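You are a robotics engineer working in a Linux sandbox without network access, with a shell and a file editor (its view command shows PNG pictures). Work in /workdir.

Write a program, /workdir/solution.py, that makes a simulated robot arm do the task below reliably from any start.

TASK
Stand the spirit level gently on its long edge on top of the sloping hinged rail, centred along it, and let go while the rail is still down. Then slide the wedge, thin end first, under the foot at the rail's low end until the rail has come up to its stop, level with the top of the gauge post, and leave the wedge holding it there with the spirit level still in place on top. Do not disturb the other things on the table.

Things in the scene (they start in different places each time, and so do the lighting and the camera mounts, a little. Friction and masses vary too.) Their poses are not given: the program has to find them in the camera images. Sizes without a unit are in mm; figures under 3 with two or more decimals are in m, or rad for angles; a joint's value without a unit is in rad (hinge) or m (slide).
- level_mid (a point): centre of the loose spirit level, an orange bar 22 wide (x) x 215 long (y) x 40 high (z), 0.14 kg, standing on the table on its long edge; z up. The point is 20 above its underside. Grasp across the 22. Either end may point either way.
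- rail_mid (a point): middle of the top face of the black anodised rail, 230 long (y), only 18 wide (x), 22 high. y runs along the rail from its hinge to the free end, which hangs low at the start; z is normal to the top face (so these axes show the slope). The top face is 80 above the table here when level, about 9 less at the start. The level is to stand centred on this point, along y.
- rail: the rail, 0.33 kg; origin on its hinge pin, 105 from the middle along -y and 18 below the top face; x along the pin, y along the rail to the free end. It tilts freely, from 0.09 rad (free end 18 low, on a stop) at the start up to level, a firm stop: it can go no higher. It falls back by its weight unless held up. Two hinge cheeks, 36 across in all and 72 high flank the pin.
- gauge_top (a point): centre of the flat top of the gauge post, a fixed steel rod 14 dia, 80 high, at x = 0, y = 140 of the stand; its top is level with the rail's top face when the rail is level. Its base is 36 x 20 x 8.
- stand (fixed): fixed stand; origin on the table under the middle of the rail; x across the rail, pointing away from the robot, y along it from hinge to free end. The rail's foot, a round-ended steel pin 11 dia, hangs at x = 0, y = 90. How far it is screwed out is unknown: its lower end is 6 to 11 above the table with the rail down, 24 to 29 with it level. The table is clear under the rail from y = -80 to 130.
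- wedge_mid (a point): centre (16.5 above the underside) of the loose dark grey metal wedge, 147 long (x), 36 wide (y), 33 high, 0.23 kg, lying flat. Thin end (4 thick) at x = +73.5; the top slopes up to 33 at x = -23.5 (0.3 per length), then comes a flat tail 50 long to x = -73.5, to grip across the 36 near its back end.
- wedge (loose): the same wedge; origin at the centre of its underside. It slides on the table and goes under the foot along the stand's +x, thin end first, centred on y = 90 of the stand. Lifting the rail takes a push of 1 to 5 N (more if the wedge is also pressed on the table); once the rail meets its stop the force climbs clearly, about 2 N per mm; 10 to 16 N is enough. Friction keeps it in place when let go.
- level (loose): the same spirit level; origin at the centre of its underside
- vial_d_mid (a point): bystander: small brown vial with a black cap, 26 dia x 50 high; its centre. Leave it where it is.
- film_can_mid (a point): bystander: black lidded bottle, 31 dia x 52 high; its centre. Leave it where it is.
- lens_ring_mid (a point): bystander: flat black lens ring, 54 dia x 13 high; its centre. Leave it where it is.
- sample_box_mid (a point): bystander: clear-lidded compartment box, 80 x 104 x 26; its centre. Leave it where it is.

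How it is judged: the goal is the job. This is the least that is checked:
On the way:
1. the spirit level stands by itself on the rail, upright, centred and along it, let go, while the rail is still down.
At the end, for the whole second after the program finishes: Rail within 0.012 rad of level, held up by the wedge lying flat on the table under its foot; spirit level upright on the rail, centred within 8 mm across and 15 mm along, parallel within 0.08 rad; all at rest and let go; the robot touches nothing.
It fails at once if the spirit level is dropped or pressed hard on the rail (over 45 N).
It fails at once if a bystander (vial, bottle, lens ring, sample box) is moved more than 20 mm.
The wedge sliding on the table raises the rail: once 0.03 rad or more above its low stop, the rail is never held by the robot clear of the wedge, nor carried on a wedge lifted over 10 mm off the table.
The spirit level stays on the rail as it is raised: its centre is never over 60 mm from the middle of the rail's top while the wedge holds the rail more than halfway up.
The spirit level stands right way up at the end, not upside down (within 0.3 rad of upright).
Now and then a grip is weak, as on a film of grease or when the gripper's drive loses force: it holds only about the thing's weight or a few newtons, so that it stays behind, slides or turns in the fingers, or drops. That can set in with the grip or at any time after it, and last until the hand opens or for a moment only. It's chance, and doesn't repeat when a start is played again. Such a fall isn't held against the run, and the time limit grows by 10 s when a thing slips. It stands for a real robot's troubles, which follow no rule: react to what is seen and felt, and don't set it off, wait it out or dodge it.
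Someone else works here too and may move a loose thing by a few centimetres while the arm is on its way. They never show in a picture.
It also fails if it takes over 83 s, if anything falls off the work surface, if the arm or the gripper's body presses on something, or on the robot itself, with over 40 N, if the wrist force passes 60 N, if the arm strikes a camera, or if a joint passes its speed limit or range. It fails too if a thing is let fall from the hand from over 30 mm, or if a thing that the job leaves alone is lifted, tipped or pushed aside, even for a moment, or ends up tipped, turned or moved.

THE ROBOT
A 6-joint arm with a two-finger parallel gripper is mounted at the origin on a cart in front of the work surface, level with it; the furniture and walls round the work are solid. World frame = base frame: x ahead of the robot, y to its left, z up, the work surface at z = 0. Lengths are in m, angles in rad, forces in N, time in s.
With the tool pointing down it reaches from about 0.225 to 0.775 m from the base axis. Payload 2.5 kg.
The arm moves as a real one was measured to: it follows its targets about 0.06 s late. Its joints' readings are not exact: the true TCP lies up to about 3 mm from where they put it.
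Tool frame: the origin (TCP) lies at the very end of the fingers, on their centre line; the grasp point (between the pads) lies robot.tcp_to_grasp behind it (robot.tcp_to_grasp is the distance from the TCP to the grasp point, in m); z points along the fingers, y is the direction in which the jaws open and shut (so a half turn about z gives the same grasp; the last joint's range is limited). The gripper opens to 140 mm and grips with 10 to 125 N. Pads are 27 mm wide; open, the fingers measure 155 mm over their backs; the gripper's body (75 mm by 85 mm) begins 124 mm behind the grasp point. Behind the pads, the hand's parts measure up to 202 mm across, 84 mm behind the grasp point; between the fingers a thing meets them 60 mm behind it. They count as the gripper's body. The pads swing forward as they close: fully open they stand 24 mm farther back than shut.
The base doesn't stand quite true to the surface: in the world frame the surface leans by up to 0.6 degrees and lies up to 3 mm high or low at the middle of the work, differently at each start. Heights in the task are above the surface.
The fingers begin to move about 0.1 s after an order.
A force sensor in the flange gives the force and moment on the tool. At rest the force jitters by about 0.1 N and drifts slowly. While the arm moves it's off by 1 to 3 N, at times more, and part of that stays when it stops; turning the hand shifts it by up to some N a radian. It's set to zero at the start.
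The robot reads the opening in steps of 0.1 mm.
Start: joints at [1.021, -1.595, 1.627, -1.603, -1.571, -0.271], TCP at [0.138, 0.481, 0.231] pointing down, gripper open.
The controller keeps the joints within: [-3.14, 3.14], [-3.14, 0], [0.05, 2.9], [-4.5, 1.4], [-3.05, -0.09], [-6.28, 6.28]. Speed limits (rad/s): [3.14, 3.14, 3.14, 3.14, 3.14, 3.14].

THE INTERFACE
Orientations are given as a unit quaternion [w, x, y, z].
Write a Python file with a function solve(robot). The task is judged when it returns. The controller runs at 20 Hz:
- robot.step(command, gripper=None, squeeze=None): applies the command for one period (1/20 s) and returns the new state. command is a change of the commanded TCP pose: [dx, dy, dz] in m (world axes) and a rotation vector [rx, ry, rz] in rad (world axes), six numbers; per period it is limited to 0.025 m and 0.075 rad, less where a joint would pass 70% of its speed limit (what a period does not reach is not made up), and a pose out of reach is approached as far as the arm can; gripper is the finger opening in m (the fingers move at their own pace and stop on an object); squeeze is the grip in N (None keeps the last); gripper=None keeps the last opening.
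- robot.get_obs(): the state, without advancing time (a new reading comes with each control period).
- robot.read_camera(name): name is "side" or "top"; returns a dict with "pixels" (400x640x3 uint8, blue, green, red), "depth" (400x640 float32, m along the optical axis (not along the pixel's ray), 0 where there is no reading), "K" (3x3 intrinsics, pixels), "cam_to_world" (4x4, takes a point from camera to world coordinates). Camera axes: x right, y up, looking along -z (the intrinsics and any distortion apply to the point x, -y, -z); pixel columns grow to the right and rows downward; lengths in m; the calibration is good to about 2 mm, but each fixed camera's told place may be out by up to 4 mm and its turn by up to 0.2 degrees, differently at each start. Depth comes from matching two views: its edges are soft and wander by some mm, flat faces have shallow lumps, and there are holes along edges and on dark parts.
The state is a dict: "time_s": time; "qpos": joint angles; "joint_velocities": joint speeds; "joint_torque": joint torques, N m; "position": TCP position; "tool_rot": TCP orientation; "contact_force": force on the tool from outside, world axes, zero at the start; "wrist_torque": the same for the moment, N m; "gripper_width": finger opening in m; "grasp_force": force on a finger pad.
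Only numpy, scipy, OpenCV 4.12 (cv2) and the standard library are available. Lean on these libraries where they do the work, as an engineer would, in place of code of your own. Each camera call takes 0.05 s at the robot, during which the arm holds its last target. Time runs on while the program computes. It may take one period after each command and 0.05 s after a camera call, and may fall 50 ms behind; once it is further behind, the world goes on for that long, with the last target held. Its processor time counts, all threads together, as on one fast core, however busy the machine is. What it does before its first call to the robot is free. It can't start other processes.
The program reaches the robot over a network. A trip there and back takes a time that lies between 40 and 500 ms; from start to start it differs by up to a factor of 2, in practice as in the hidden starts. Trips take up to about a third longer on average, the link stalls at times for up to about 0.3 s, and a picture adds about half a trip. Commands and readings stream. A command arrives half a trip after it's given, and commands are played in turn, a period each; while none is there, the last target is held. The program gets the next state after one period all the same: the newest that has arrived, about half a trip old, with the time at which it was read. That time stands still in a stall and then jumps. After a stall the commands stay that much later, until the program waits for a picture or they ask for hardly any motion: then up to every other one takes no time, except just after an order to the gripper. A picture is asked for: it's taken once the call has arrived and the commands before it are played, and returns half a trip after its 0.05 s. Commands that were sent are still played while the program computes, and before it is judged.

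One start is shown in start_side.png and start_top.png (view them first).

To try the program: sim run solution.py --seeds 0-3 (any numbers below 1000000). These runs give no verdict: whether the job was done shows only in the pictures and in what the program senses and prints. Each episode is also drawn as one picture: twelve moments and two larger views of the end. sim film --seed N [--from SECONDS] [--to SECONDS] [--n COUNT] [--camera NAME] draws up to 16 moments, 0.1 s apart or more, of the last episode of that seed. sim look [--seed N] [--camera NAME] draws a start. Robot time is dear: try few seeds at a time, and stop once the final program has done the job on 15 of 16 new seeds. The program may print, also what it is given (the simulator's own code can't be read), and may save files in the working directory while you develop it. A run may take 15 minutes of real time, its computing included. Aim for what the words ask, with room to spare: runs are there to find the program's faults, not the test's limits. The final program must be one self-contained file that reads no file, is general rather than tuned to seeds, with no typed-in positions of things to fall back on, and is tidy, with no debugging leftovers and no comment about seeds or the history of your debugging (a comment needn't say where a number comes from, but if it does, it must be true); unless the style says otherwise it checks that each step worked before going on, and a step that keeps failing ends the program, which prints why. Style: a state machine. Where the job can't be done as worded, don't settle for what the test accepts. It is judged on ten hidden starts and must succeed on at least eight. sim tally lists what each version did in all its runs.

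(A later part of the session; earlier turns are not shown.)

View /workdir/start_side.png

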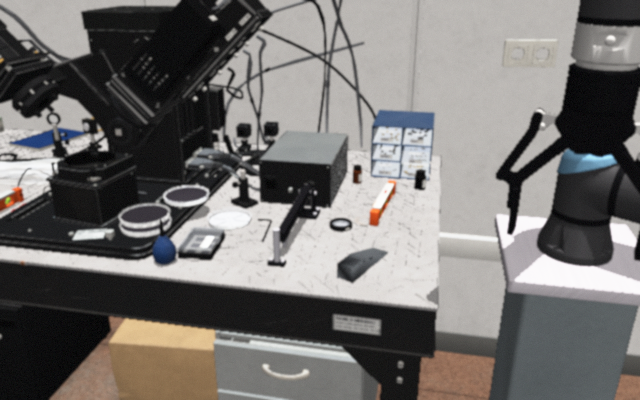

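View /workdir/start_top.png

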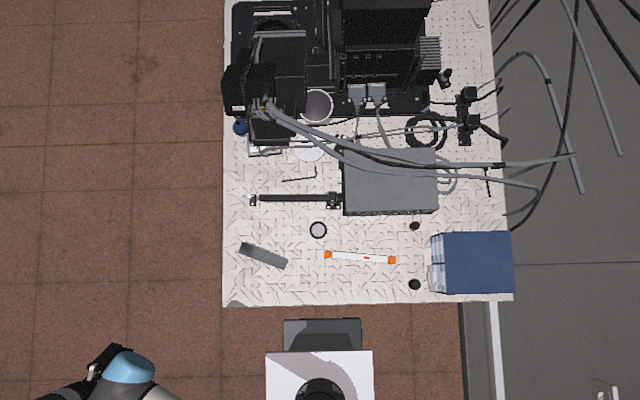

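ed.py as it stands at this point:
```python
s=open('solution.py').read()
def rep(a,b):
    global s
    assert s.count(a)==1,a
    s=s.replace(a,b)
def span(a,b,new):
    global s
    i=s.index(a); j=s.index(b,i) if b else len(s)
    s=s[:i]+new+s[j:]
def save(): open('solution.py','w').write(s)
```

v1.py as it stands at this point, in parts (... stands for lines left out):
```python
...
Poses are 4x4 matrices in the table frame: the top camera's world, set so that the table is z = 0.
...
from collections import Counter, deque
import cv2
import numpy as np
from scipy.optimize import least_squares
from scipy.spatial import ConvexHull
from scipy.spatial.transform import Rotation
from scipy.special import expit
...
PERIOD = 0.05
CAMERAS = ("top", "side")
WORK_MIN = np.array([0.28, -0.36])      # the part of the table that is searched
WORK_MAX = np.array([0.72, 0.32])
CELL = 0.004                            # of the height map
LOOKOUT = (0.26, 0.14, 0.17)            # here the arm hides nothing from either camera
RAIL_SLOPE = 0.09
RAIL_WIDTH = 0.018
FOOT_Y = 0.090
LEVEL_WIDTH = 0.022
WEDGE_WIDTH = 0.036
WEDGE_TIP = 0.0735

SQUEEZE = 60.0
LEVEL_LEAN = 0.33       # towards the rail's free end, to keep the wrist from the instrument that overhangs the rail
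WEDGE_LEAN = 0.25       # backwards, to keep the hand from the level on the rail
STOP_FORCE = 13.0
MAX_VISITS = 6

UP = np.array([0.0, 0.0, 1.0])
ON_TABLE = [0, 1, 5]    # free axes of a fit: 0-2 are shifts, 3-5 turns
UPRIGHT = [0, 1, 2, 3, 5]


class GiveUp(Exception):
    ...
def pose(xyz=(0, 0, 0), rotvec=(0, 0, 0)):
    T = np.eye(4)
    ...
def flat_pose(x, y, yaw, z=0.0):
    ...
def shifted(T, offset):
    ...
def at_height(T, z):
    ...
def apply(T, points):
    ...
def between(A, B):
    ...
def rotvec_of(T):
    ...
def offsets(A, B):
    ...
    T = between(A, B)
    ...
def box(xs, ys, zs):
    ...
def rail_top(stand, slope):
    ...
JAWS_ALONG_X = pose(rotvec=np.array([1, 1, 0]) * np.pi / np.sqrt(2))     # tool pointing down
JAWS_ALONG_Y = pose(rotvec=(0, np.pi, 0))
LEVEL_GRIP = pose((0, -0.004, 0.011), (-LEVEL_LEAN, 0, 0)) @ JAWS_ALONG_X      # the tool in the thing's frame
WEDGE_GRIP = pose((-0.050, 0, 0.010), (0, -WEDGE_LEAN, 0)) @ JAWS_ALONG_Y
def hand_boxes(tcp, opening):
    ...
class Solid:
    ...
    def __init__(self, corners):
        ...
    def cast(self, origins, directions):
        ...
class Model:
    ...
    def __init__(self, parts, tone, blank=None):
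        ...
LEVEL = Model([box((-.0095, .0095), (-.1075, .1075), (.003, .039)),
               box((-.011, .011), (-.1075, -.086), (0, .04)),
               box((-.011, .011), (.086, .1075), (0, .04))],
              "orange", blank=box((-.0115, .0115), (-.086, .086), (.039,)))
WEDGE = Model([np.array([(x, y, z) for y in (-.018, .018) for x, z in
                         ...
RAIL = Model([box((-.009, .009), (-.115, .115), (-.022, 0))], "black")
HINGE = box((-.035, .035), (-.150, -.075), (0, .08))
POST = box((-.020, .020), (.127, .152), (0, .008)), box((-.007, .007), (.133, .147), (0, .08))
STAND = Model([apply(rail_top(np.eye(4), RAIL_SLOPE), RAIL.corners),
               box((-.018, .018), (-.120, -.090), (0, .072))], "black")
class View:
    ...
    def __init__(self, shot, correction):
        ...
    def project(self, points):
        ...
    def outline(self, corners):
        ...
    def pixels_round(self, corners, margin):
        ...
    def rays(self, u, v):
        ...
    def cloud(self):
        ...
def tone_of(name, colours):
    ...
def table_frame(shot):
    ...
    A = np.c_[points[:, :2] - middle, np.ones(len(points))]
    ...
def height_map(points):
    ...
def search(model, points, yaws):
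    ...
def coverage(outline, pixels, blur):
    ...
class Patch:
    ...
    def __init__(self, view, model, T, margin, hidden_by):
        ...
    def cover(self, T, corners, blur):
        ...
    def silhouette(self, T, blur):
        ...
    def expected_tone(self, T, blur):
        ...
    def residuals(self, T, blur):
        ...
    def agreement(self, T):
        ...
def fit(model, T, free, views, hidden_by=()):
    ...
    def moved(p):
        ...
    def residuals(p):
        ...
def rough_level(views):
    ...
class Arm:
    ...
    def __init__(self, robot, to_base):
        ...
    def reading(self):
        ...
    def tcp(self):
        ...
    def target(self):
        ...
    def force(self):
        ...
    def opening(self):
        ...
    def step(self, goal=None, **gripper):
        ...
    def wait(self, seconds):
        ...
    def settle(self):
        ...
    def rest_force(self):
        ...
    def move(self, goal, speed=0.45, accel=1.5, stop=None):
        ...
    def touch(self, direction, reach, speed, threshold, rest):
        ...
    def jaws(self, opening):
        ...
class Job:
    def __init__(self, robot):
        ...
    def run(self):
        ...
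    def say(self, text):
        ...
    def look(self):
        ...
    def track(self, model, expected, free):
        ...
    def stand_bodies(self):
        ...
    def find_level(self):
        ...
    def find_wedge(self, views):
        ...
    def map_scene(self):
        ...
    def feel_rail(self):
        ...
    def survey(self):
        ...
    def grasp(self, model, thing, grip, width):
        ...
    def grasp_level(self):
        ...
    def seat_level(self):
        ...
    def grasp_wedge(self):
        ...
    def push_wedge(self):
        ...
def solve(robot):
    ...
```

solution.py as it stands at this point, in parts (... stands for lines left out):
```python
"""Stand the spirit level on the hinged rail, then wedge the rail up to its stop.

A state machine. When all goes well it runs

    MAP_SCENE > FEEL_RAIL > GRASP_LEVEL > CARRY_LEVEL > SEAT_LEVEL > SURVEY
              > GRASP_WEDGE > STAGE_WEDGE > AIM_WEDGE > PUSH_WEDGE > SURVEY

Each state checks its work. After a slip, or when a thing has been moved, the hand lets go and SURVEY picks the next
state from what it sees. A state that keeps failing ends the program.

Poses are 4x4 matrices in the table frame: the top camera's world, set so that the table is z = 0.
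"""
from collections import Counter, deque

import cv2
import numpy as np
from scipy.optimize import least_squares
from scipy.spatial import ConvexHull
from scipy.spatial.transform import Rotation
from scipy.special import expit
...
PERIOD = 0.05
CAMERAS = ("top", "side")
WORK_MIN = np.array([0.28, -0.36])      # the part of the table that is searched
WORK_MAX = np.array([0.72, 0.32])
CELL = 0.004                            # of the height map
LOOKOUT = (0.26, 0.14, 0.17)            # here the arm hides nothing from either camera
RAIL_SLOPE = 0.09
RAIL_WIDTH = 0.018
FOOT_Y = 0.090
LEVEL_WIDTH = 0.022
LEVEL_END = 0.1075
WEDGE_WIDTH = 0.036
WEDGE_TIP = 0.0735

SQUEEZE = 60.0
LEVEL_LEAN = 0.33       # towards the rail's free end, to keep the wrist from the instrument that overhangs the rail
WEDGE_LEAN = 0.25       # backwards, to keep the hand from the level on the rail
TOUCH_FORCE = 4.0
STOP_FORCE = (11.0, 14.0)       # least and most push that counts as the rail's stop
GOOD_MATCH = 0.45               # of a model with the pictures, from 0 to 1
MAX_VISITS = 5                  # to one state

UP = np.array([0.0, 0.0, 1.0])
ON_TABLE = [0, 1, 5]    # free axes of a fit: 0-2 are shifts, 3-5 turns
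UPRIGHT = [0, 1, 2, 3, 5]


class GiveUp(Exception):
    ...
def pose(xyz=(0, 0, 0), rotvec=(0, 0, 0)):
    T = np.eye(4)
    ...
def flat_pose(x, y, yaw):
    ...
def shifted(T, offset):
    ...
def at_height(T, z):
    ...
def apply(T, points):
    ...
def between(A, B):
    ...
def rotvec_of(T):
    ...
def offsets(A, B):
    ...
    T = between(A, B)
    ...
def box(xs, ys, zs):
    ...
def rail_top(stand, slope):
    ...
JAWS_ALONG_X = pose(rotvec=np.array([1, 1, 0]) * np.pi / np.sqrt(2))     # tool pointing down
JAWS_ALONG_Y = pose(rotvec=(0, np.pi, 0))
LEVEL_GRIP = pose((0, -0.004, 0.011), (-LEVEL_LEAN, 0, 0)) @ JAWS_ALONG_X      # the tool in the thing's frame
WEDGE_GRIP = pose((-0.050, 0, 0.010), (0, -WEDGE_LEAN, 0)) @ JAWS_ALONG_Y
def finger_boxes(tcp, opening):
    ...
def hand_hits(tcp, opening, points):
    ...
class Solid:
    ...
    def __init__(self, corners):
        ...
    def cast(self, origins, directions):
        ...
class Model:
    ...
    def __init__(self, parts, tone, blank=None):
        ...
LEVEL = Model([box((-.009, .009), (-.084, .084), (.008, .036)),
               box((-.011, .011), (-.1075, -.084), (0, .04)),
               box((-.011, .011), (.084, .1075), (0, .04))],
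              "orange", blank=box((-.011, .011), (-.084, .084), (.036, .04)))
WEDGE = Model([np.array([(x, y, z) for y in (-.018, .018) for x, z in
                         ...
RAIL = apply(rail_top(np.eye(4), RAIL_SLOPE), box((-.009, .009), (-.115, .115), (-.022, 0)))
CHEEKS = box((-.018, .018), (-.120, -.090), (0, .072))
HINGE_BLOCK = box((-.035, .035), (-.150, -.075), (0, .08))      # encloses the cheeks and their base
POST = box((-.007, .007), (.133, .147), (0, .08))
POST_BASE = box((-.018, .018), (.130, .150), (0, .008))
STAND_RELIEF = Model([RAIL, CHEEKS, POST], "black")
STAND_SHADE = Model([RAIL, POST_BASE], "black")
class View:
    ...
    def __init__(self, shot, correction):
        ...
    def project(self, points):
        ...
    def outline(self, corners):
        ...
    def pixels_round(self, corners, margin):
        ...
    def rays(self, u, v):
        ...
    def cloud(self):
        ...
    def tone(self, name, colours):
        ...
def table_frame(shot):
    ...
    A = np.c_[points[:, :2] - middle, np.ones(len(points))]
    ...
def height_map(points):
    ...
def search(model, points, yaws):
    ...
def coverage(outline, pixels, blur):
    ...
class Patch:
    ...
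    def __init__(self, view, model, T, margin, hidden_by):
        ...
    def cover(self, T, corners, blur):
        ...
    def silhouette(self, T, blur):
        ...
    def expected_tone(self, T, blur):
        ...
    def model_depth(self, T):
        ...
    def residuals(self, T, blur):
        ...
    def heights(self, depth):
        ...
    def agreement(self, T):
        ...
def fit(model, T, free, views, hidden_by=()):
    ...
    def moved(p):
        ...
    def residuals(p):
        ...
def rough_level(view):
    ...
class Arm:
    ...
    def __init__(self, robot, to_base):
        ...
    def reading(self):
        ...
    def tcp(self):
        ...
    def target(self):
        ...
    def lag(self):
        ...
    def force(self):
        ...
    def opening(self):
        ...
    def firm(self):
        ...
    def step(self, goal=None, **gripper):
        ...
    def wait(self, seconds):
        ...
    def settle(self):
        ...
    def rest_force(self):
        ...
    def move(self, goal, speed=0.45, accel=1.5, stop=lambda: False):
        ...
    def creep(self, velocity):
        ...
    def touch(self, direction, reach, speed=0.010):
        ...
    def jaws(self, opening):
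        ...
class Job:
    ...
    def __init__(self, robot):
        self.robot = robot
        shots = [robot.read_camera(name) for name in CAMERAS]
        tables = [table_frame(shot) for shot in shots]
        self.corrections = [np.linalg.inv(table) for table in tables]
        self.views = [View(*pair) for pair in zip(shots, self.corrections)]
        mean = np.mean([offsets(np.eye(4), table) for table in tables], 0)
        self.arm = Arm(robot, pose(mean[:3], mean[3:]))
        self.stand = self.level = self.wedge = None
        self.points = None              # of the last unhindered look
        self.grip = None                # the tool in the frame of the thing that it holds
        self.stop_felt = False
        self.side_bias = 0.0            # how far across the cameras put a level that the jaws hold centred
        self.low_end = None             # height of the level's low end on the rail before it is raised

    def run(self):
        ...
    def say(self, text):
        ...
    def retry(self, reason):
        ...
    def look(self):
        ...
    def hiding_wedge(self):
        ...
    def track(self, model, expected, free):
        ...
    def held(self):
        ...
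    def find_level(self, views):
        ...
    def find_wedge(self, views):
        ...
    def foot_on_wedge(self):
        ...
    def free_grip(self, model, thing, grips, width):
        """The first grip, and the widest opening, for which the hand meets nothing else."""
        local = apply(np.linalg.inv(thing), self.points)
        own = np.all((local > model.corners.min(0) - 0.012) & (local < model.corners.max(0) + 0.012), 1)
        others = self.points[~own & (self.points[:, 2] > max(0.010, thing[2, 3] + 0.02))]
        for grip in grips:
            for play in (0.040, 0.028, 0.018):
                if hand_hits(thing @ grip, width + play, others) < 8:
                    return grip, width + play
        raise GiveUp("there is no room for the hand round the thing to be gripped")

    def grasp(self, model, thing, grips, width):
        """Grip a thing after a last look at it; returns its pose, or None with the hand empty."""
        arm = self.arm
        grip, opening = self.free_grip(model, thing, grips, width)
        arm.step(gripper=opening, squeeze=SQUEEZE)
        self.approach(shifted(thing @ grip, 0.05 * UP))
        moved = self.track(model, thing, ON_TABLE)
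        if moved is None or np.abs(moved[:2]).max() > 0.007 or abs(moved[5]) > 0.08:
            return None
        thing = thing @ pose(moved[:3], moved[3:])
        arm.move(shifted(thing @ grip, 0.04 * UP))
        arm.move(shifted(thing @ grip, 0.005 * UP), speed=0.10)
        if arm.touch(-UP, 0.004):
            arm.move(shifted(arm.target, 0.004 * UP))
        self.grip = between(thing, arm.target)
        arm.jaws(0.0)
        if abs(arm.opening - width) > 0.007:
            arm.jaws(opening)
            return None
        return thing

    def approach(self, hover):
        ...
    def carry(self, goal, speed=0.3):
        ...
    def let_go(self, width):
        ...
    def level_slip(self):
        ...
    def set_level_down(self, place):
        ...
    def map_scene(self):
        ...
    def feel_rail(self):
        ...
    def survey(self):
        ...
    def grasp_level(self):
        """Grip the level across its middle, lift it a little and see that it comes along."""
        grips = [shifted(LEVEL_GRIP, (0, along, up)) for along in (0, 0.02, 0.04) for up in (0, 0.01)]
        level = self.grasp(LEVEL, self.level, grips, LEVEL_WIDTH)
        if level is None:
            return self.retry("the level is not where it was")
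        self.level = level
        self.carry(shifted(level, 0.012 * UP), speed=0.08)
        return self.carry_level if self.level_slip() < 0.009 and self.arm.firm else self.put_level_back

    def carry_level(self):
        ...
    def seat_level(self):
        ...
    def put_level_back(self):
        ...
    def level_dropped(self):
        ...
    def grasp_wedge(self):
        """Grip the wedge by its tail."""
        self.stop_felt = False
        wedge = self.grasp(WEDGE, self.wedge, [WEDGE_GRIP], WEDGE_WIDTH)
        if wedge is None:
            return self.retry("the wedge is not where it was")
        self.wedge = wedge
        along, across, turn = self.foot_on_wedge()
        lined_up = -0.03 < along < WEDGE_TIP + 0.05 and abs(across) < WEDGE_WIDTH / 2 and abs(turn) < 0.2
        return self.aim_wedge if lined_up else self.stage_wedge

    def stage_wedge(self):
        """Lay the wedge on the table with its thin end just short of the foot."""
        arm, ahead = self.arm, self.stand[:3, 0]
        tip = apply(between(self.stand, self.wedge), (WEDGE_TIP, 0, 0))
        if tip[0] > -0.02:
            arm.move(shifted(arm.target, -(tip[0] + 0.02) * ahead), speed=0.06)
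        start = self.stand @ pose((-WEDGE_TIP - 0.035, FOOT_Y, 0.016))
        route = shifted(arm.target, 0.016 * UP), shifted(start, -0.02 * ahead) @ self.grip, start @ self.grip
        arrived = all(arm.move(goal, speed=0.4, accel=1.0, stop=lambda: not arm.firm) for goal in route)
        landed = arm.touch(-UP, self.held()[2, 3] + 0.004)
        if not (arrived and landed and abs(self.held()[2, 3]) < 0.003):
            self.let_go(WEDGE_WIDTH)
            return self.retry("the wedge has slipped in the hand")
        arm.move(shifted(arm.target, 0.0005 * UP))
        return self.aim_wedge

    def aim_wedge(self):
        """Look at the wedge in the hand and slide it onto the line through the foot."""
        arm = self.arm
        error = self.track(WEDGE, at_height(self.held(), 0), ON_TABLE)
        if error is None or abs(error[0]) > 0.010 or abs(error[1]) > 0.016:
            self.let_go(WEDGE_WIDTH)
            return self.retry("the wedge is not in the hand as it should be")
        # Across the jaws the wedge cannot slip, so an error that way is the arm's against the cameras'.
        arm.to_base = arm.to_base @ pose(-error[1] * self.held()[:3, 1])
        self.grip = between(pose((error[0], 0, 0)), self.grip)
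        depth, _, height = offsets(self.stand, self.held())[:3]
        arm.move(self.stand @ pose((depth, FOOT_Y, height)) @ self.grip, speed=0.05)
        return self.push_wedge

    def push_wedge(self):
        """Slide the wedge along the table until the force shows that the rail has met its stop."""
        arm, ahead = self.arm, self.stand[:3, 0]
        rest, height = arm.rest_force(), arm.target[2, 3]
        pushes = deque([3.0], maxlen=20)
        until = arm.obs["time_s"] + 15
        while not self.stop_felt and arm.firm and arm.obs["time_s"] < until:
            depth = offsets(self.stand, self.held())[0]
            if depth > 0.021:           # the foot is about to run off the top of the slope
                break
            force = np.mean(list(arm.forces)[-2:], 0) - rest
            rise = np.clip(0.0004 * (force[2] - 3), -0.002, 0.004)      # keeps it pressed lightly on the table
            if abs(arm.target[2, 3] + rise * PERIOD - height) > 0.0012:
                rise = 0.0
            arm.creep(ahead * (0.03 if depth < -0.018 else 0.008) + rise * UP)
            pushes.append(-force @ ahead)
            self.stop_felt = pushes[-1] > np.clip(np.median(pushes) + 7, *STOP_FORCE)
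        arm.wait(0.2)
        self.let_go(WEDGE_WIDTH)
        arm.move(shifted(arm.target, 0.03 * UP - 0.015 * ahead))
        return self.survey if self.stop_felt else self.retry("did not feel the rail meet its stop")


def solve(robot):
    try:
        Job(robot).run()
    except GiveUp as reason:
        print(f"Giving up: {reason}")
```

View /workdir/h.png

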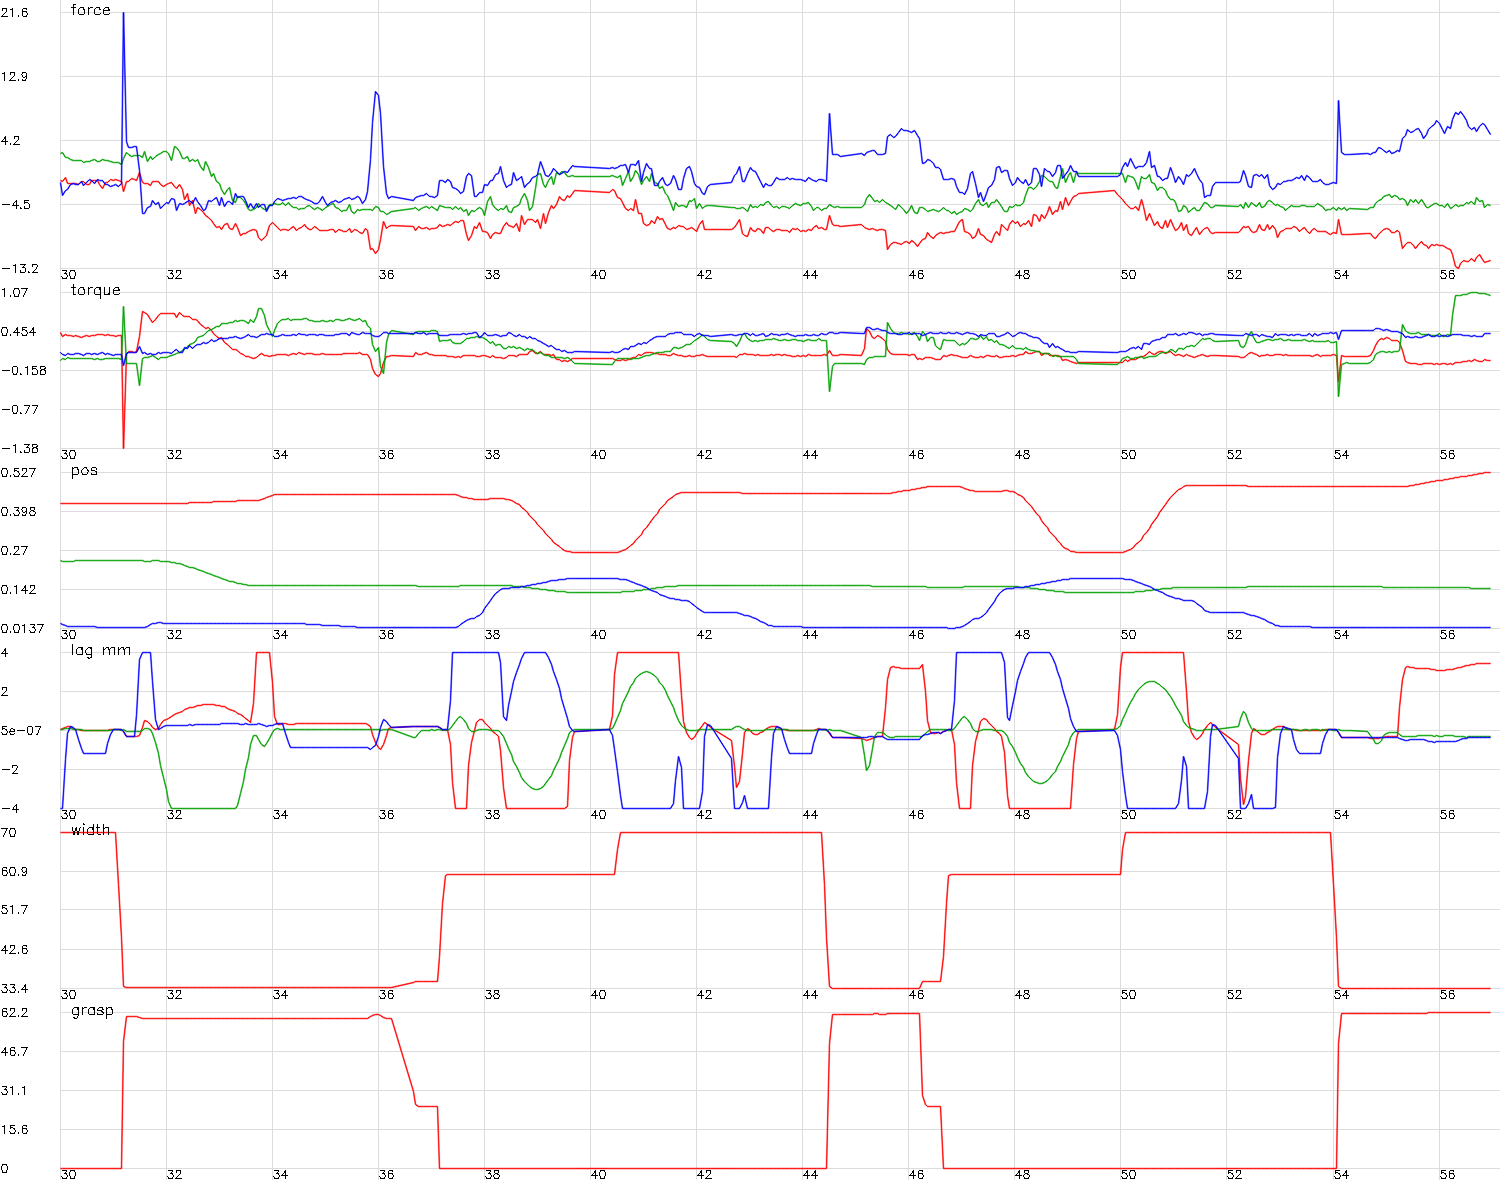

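```bash
cd /workdir; python3 - <<'E'
from ed import *
rep('''        others = self.points[~own & (self.points[:, 2] > max(0.010, thing[2, 3] + 0.02))]
''','''        self.points = self.points[~own]
        others = self.points[self.points[:, 2] > max(0.010, thing[2, 3] + 0.02)]
''')
rep('self.points = None              # of the last unhindered look','self.points = None              # of the last unhindered look, less the things gripped since')
rep('def grasp(self, model, thing, grips, width):','def grasp(self, model, thing, grips, width, leeway):')
rep('''Grip a thing after a last look at it; returns its pose, or None with the hand empty.''','''Grip a thing if a last look finds it within the leeway; returns its pose, or None with the hand empty.''')
rep('np.abs(moved[:2]).max() > 0.007','np.abs(moved[:2]).max() > leeway')
rep('grips, LEVEL_WIDTH)','grips, LEVEL_WIDTH, leeway=0.007)')
rep('[WEDGE_GRIP], WEDGE_WIDTH)','[WEDGE_GRIP], WEDGE_WIDTH, leeway=0.014)')
rep('''            self.let_go(WEDGE_WIDTH)
            return self.retry("the wedge has slipped in the hand")
''','''            return self.release_wedge
''')
rep('''        arm.wait(0.2)
        self.let_go(WEDGE_WIDTH)
''','''        if not (self.stop_felt or arm.firm):
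            return self.release_wedge
        arm.wait(0.2)
        self.let_go(WEDGE_WIDTH)
''')
rep('''

def solve(robot)''','''
    def release_wedge(self):
        """Leave a wedge that is slipping where it lies, to grip it afresh."""
        self.say("  the grip does not hold")
        self.let_go(WEDGE_WIDTH)
        self.wedge = at_height(self.held(), 0)
        return self.grasp_wedge


def solve(robot)''')
rep('''Each state checks its work. After a slip, or when a thing has been moved, the hand lets go and SURVEY picks the next
state from what it sees. A state that keeps failing ends the program.''','''Each state checks its work. A thing that slips is set down and gripped afresh; if one is not where it should be,
SURVEY picks the next state from what it sees. A state that keeps failing ends the program.''')
rep('MAX_VISITS = 5 ','MAX_VISITS = 6 ')
save()
E
(cat solution.py wrap.txt inject.txt; echo "FAULT=('PUSH_WEDGE',85,3,0.040)") > f1.py;(cat solution.py wrap.txt inject.txt; echo "FAULT=('STAGE_WEDGE',25,4,0.0362)") > f3.py; sim run f1.py --seeds 17 > f1.txt & sleep 1; wait; sim run f3.py --seeds 18 >f3.txt; cat f1.txt f3.txt; sed -n '/def grasp_wedge/,$p' solution.py
```

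```text
seed 17: ran (55.24 s, 1.52 s of it while the program computed)
  peaks (forces smoothed over 0.04 s; joint_speed as a share of its limit): {'wrist_N': 24.39, 'joint_speed': 0.53}
  printed:
    LOG logs/227331_2242.pkl
      0.3 s  MAP_SCENE
      0.3 s  FEEL_RAIL
      9.9 s  GRASP_LEVEL
     14.2 s  PUT_LEVEL_BACK
     14.2 s    the grip does not hold
     16.7 s  GRASP_LEVEL
     20.2 s  CARRY_LEVEL
     23.4 s  SEAT_LEVEL
     26.6 s  SURVEY
     28.5 s  GRASP_WEDGE
     33.2 s  STAGE_WEDGE
     38.8 s  AIM_WEDGE
     39.4 s  PUSH_WEDGE
    INJECT
     43.8 s  RELEASE_WEDGE
     43.8 s    the grip does not hold
     44.1 s  GRASP_WEDGE
     47.2 s  AIM_WEDGE
     47.7 s  PUSH_WEDGE
     51.2 s  SURVEY
     53.3 s  done: rail 0.000 rad from level; spirit level 0.2 mm across, -1.3 mm along, turned 0.016 rad; foot -0.1 mm from the wedge's centre line
seed 17 drawn, picture: /workdir/pics/film_35_17.png
1 run
seed 18: ran (50.54 s, 1.92 s of it while the program computed)
  peaks (forces smoothed over 0.04 s; joint_speed as a share of its limit): {'wrist_N': 21.32, 'joint_speed': 0.43}; upsets: ['level was moved 35 mm at 10.3 s']
  printed:
    LOG logs/227393_2262.pkl
      0.2 s  MAP_SCENE
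      0.2 s  FEEL_RAIL
      9.8 s  GRASP_LEVEL
     11.4 s    the level is not where it was
     11.4 s  SURVEY
     13.7 s  GRASP_LEVEL
     18.6 s  CARRY_LEVEL
     21.7 s  SEAT_LEVEL
     24.8 s  SURVEY
     26.6 s  GRASP_WEDGE
     30.8 s  STAGE_WEDGE
    INJECT
     32.8 s  RELEASE_WEDGE
     32.8 s    the grip does not hold
     33.2 s  GRASP_WEDGE
     36.0 s  STAGE_WEDGE
     39.9 s  AIM_WEDGE
     40.4 s  PUSH_WEDGE
     46.6 s  SURVEY
     48.6 s  done: rail 0.001 rad from level; spirit level 0.6 mm across, -1.9 mm along, turned 0.006 rad; foot -1.1 mm from the wedge's centre line
seed 18 drawn, picture: /workdir/pics/film_36_18.png
1 run
    def grasp_wedge(self):
        """Grip the wedge by its tail."""
        self.stop_felt = False
        wedge = self.grasp(WEDGE, self.wedge, [WEDGE_GRIP], WEDGE_WIDTH, leeway=0.014)
        if wedge is None:
            return self.retry("the wedge is not where it was")
        self.wedge = wedge
        along, across, turn = self.foot_on_wedge()
        lined_up = -0.03 < along < WEDGE_TIP + 0.05 and abs(across) < WEDGE_WIDTH / 2 and abs(turn) < 0.2
        return self.aim_wedge if lined_up else self.stage_wedge

    def stage_wedge(self):
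        """Lay the wedge on the table with its thin end just short of the foot."""
        arm, ahead = self.arm, self.stand[:3, 0]
        tip = apply(between(self.stand, self.wedge), (WEDGE_TIP, 0, 0))
        if tip[0] > -0.02:
            arm.move(shifted(arm.target, -(tip[0] + 0.02) * ahead), speed=0.06)
        start = self.stand @ pose((-WEDGE_TIP - 0.035, FOOT_Y, 0.016))
        route = shifted(arm.target, 0.016 * UP), shifted(start, -0.02 * ahead) @ self.grip, start @ self.grip
        arrived = all(arm.move(goal, speed=0.4, accel=1.0, stop=lambda: not arm.firm) for goal in route)
        landed = arm.touch(-UP, self.held()[2, 3] + 0.004)
        if not (arrived and landed and abs(self.held()[2, 3]) < 0.003):
            return self.release_wedge
        arm.move(shifted(arm.target, 0.0005 * UP))
        return self.aim_wedge

    def aim_wedge(self):
        """Look at the wedge in the hand and slide it onto the line through the foot."""
        arm = self.arm
        error = self.track(WEDGE, at_height(self.held(), 0), ON_TABLE)
        if error is None or abs(error[0]) > 0.010 or abs(error[1]) > 0.016:
            self.let_go(WEDGE_WIDTH)
            return self.retry("the wedge is not in the hand as it should be")
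        # Across the jaws the wedge cannot slip, so an error that way is the arm's against the cameras'.
        arm.to_base = arm.to_base @ pose(-error[1] * self.held()[:3, 1])
        self.grip = between(pose((error[0], 0, 0)), self.grip)
        depth, _, height = offsets(self.stand, self.held())[:3]
        arm.move(self.stand @ pose((depth, FOOT_Y, height)) @ self.grip, speed=0.05)
        return self.push_wedge

    def push_wedge(self):
        """Slide the wedge along the table until the force shows that the rail has met its stop."""
        arm, ahead = self.arm, self.stand[:3, 0]
        rest, height = arm.rest_force(), arm.target[2, 3]
        pushes = deque([3.0], maxlen=20)
        until = arm.obs["time_s"] + 15
        while not self.stop_felt and arm.firm and arm.obs["time_s"] < until:
            depth = offsets(self.stand, self.held())[0]
            if depth > 0.021:           # the foot is about to run off the top of the slope
                break
            force = np.mean(list(arm.forces)[-2:], 0) - rest
            rise = np.clip(0.0004 * (force[2] - 3), -0.002, 0.004)      # keeps it pressed lightly on the table
            if abs(arm.target[2, 3] + rise * PERIOD - height) > 0.0012:
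                rise = 0.0
            arm.creep(ahead * (0.03 if depth < -0.018 else 0.008) + rise * UP)
            pushes.append(-force @ ahead)
            self.stop_felt = pushes[-1] > np.clip(np.median(pushes) + 7, *STOP_FORCE)
        if not (self.stop_felt or arm.firm):
            return self.release_wedge
        arm.wait(0.2)
        self.let_go(WEDGE_WIDTH)
        arm.move(shifted(arm.target, 0.03 * UP - 0.015 * ahead))
        return self.survey if self.stop_felt else self.retry("did not feel the rail meet its stop")

    def release_wedge(self):
        """Leave a wedge that is slipping where it lies, to grip it afresh."""
        self.say("  the grip does not hold")
        self.let_go(WEDGE_WIDTH)
        self.wedge = at_height(self.held(), 0)
        return self.grasp_wedge


def solve(robot):
    try:
        Job(robot).run()
    except GiveUp as reason:
        print(f"Giving up: {reason}")
```

```bash
cd /workdir; md5sum solution.py; sim run solution.py --seeds 200-207 > r4.txt; grep -vE "s  [A-Z_]+$|printed|drawn" r4.txt | sed 's/peaks (.*limit)//'
```

```text
8e861604b8e5c2589fd934a7e57a275b  solution.py
seed 200: ran (42.73 s, 1.02 s of it while the program computed)
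  : {'wrist_N': 21.55, 'joint_speed': 0.46}
     40.9 s  done: rail 0.003 rad from level; spirit level -0.1 mm across, -1.6 mm along, turned 0.009 rad; foot -0.6 mm from the wedge's centre line
seed 201: ran (41.56 s, 1.01 s of it while the program computed)
  : {'wrist_N': 19.2, 'joint_speed': 0.46}
     39.7 s  done: rail -0.000 rad from level; spirit level -0.1 mm across, -2.2 mm along, turned 0.008 rad; foot -0.4 mm from the wedge's centre line
seed 202: ran (40.05 s, 1.05 s of it while the program computed)
  : {'wrist_N': 18.19, 'joint_speed': 0.45}
     38.2 s  done: rail -0.002 rad from level; spirit level 0.1 mm across, -2.4 mm along, turned 0.011 rad; foot -0.3 mm from the wedge's centre line
seed 203: ran (52.42 s, 1.48 s of it while the program computed)
  : {'wrist_N': 18.44, 'joint_speed': 0.48}; upsets: ['level was moved 23 mm at 10.4 s']
     11.3 s    the level is not where it was
     18.7 s    the level has moved in the hand: 2 mm along, -12 mm up, 0.03 rad
     18.7 s    the grip does not hold
     19.7 s    did not feel the level come to rest
     50.6 s  done: rail 0.001 rad from level; spirit level -1.0 mm across, -0.9 mm along, turned 0.000 rad; foot 0.0 mm from the wedge's centre line
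seed 204: ran (41.83 s, 1.09 s of it while the program computed)
  : {'wrist_N': 17.65, 'joint_speed': 0.43}
     40.0 s  done: rail 0.000 rad from level; spirit level 0.7 mm across, -1.1 mm along, turned 0.008 rad; foot 0.8 mm from the wedge's centre line
seed 205: ran (45.47 s, 1.24 s of it while the program computed)
  : {'wrist_N': 18.76, 'joint_speed': 0.43}; upsets: ['level was moved 21 mm at 9.7 s']
     10.7 s    the level is not where it was
     43.7 s  done: rail 0.001 rad from level; spirit level 0.8 mm across, -0.4 mm along, turned 0.009 rad; foot 1.7 mm from the wedge's centre line
seed 206: ran (45.64 s, 1.31 s of it while the program computed)
  : {'wrist_N': 17.46, 'joint_speed': 0.47}; upsets: ['level was moved 22 mm at 9.8 s']
     10.8 s    the level is not where it was
     43.9 s  done: rail -0.001 rad from level; spirit level -0.1 mm across, -0.3 mm along, turned 0.016 rad; foot -0.6 mm from the wedge's centre line
seed 207: ran (50.02 s, 1.37 s of it while the program computed)
  : {'wrist_N': 24.93, 'joint_speed': 0.46}; upsets: ['level was moved 16 mm at 2.4 s']
     11.0 s    the level is not where it was
     34.8 s    the grip does not hold
     48.1 s  done: rail -0.001 rad from level; spirit level -0.2 mm across, -1.1 mm along, turned 0.012 rad; foot -1.8 mm from the wedge's centre line
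8 run
```

```bash
cd /workdir; sim run solution.py --seeds 208-215 > r5.txt; grep -vE "s  [A-Z_]+$|printed|drawn" r5.txt | sed 's/peaks (.*limit)//'; python3 - <<'E'
import cv2,re,numpy as np
fs=re.findall(r'picture: (\S+)',open('r4.txt').read()+open('r5.txt').read());T=[]
for f in fs:
    im=cv2.imread(f);t=np.hstack([cv2.resize(im[830:1010,190:430],None,fx=1.25,fy=1.25,interpolation=2),cv2.resize(im[850:1000,810:1030],None,fx=1.5,fy=1.5,interpolation=2)])
    cv2.putText(t,f[-7:-4],(5,20),0,.7,(0,0,255),2);T.append(t)
cv2.imwrite('z.png',np.vstack([np.hstack(T[i:i+2]) for i in range(0,8,2)]));cv2.imwrite('h.png',np.vstack([np.hstack(T[i:i+2]) for i in range(8,16,2)]))
E
```

View /workdir/z.png

View /workdir/h.png

```text
seed 208: ran (42.98 s, 1.05 s of it while the program computed)
  : {'wrist_N': 20.18, 'joint_speed': 0.54}
     41.1 s  done: rail 0.001 rad from level; spirit level 0.3 mm across, -2.3 mm along, turned 0.009 rad; foot -0.1 mm from the wedge's centre line
seed 209: ran (41.48 s, 1.01 s of it while the program computed)
  : {'wrist_N': 21.16, 'joint_speed': 0.52}
     39.6 s  done: rail -0.000 rad from level; spirit level 0.7 mm across, -1.5 mm along, turned 0.016 rad; foot -1.2 mm from the wedge's centre line
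seed 210: ran (52.39 s, 1.31 s of it while the program computed)
  : {'wrist_N': 20.45, 'joint_speed': 0.44}; upsets: ['level was moved 23 mm at 2.6 s']
     11.3 s    the level is not where it was
     32.5 s    the grip does not hold
     50.5 s  done: rail 0.002 rad from level; spirit level 0.1 mm across, -2.1 mm along, turned 0.011 rad; foot -1.5 mm from the wedge's centre line
seed 211: ran (50.64 s, 1.38 s of it while the program computed)
  : {'wrist_N': 22.2, 'joint_speed': 0.51}; upsets: ['level was moved 22 mm at 9.9 s']
     10.9 s    the level is not where it was
     35.1 s    the grip does not hold
     48.8 s  done: rail 0.001 rad from level; spirit level -0.3 mm across, -1.8 mm along, turned 0.004 rad; foot -0.3 mm from the wedge's centre line
seed 212: ran (43.26 s, 0.94 s of it while the program computed)
  : {'wrist_N': 18.53, 'joint_speed': 0.52}
     41.5 s  done: rail 0.002 rad from level; spirit level -0.2 mm across, -2.2 mm along, turned 0.014 rad; foot -0.3 mm from the wedge's centre line
seed 213: ran (48.25 s, 1.05 s of it while the program computed)
  : {'wrist_N': 19.39, 'joint_speed': 0.49}
     28.2 s    the grip does not hold
     46.4 s  done: rail 0.002 rad from level; spirit level 0.3 mm across, -2.1 mm along, turned 0.013 rad; foot -1.3 mm from the wedge's centre line
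seed 214: ran (47.49 s, 1.27 s of it while the program computed)
  : {'wrist_N': 21.48, 'joint_speed': 0.5}; upsets: ['level was moved 24 mm at 2.6 s']
     11.1 s    the level is not where it was
     45.6 s  done: rail -0.000 rad from level; spirit level 1.1 mm across, -2.8 mm along, turned 0.019 rad; foot -1.1 mm from the wedge's centre line
seed 215: ran (45.78 s, 1.28 s of it while the program computed)
  : {'wrist_N': 17.08, 'joint_speed': 0.43}; upsets: ['level was moved 25 mm at 9.5 s']
     10.7 s    the level is not where it was
     44.0 s  done: rail -0.000 rad from level; spirit level 0.3 mm across, -1.5 mm along, turned 0.024 rad; foot -0.8 mm from the wedge's centre line
8 run
```

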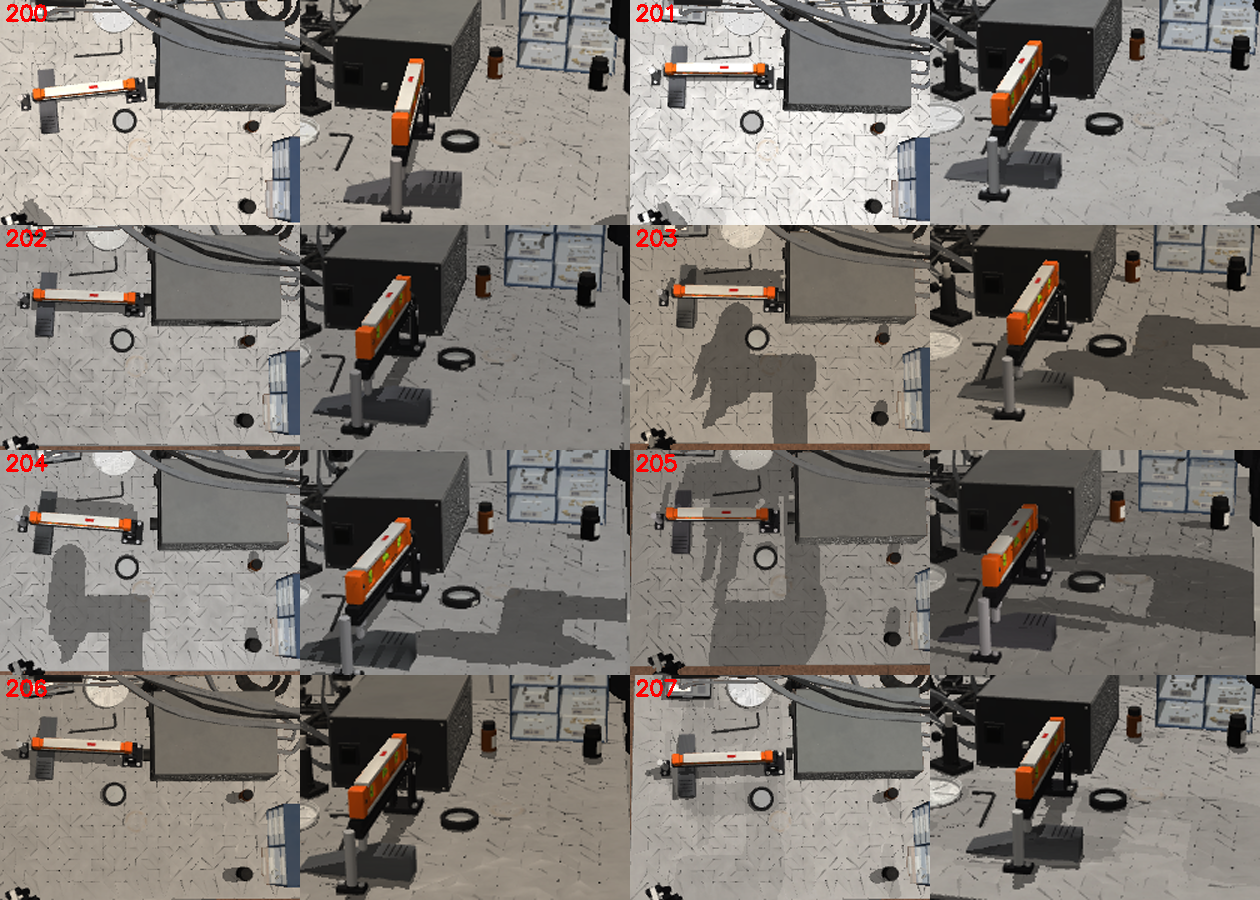

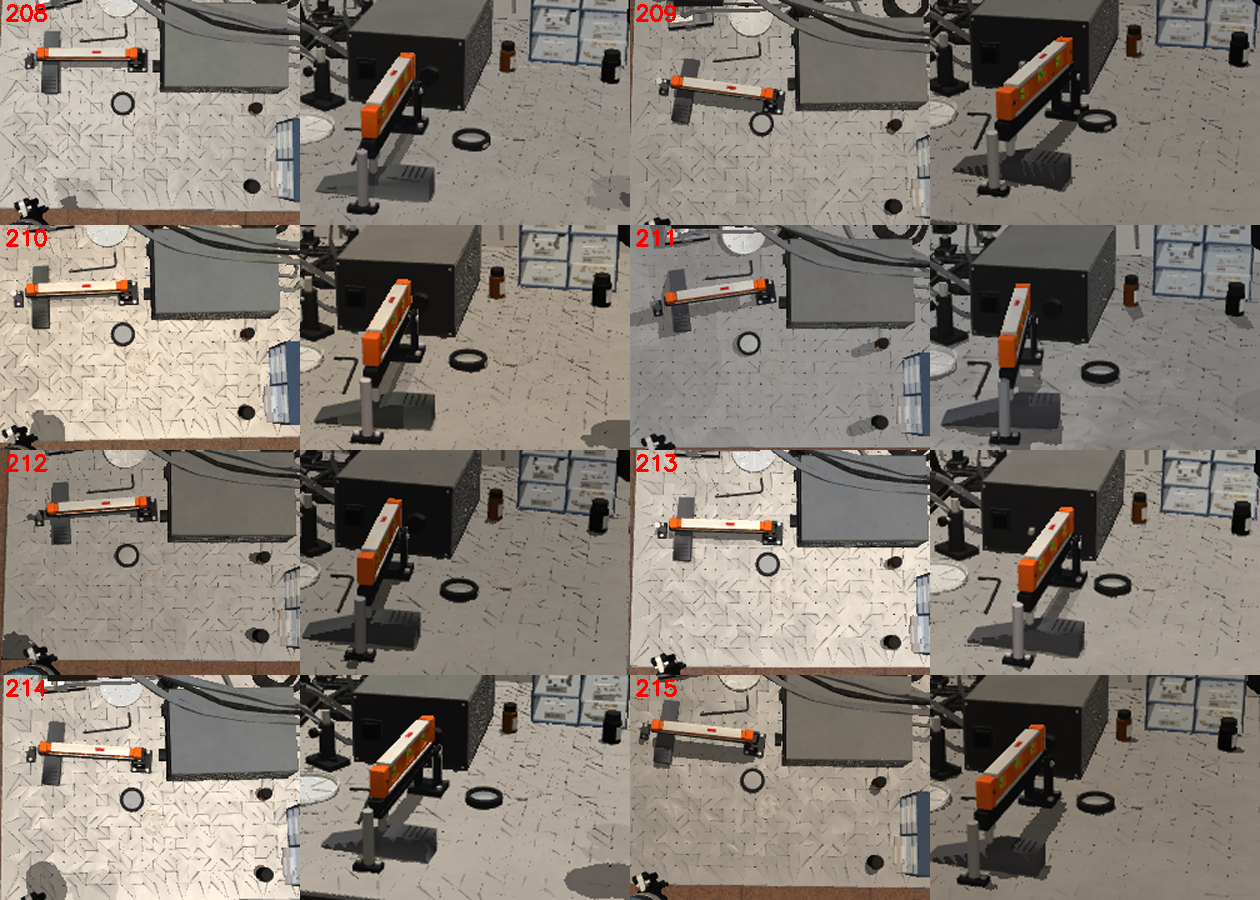

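```bash
cd /workdir; python3 - <<'E'
import pickle,glob
from solution import *
R=[]
for fn in glob.glob('logs/22[67]*'):
    L=pickle.load(open(fn,'rb'));F=L['fits']
    if F[-1][1]=='grey' and F[-1][6][0][0,3]>.55: R.append((apply(F[-1][6][0],(.0735,0,0))[0],fn))
R.sort();print(len(R),[round(r[0],3) for r in R]);rows=[]
for x,fn in R[-3:]:
    L=pickle.load(open(fn,'rb'))
    rows.append(np.hstack([cv2.resize(L['shots'][k][2]['pixels'][y:y+90,x0:x0+110],None,fx=3.5,fy=3.5,interpolation=2) for k,y,x0 in ((0,125,220),(-2,125,220),(1,200,170),(-1,200,170))]))
cv2.imwrite('z.png',np.vstack(rows))
E
sim tally | tail -30; md5sum solution.py; grep -n -i -E "dbg|seed|open\(" solution.py; awk 'length>120' solution.py
```

View /workdir/z.png

```text
18 [np.float64(0.654), np.float64(0.655), np.float64(0.666), np.float64(0.675), np.float64(0.676), np.float64(0.677), np.float64(0.68), np.float64(0.684), np.float64(0.685), np.float64(0.69), np.float64(0.694), np.float64(0.694), np.float64(0.695), np.float64(0.696), np.float64(0.698), np.float64(0.7), np.float64(0.709), np.float64(0.713)]
versions 1-1: 6 runs
version 2, dev.py: 2 runs, on seeds 0-1; peak wrist force 17 N, highest fall 0 mm, largest shift of a thing to be left alone 0 mm
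version 3, dev.py: 4 runs, on seeds 2-5; peak wrist force 23 N, highest fall 0 mm, largest shift of a thing to be left alone 0 mm
version 4, dev.py: 8 runs, on seeds 6-13; peak wrist force 20 N, highest fall 0 mm, largest shift of a thing to be left alone 0 mm
version 5, f1.py: 1 runs, on seeds 7; peak wrist force 22 N, highest fall 0 mm, largest shift of a thing to be left alone 0 mm
version 6, f2.py: 1 runs, on seeds 14; peak wrist force 16 N, highest fall 42 mm, largest shift of a thing to be left alone 0 mm
version 7, f3.py: 1 runs, on seeds 15; peak wrist force 20 N, highest fall 15 mm, largest shift of a thing to be left alone 0 mm
version 8, f2.py: 2 runs, on seeds 14,16; peak wrist force 20 N, highest fall 52 mm, largest shift of a thing to be left alone 0 mm
version 9, solution.py: 8 runs, on seeds 100-107; peak wrist force 24 N, highest fall 1 mm, largest shift of a thing to be left alone 0 mm
version 10, dev.py: 1 runs, on seeds 105; peak wrist force 25 N, highest fall 0 mm, largest shift of a thing to be left alone 0 mm
version 11, f1.py: 1 runs, on seeds 17; peak wrist force 24 N, highest fall 0 mm, largest shift of a thing to be left alone 0 mm
version 12, f3.py: 1 runs, on seeds 18; peak wrist force 21 N, highest fall 1 mm, largest shift of a thing to be left alone 0 mm
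version 13, solution.py as it stands: 16 runs, on seeds 200-215; peak wrist force 25 N, highest fall 0 mm, largest shift of a thing to be left alone 0 mm
8e861604b8e5c2589fd934a7e57a275b  solution.py
```

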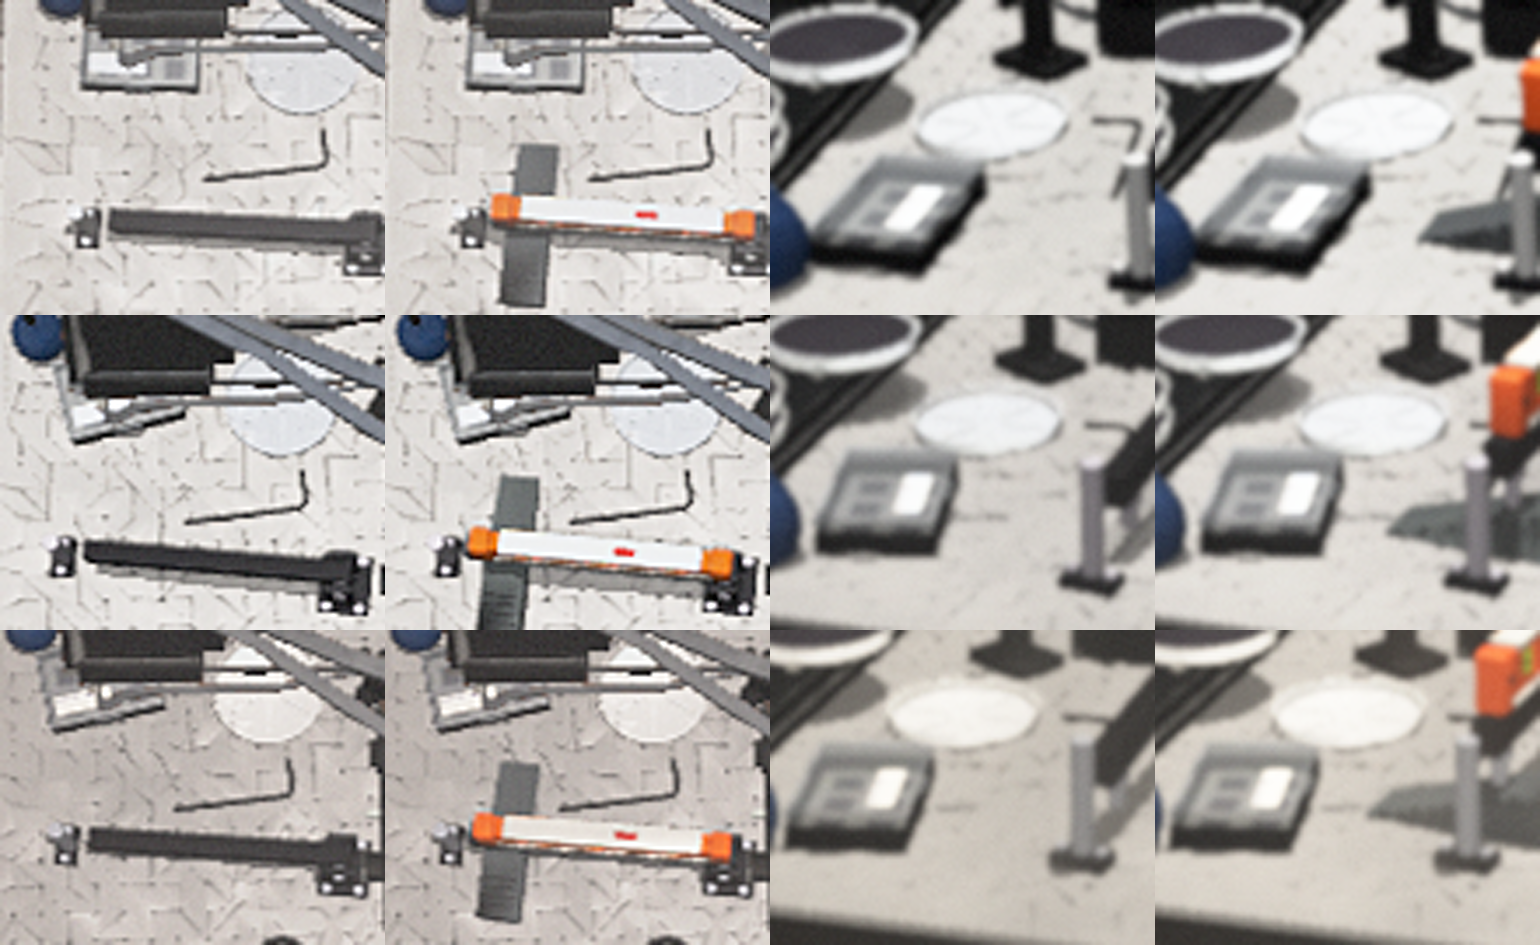

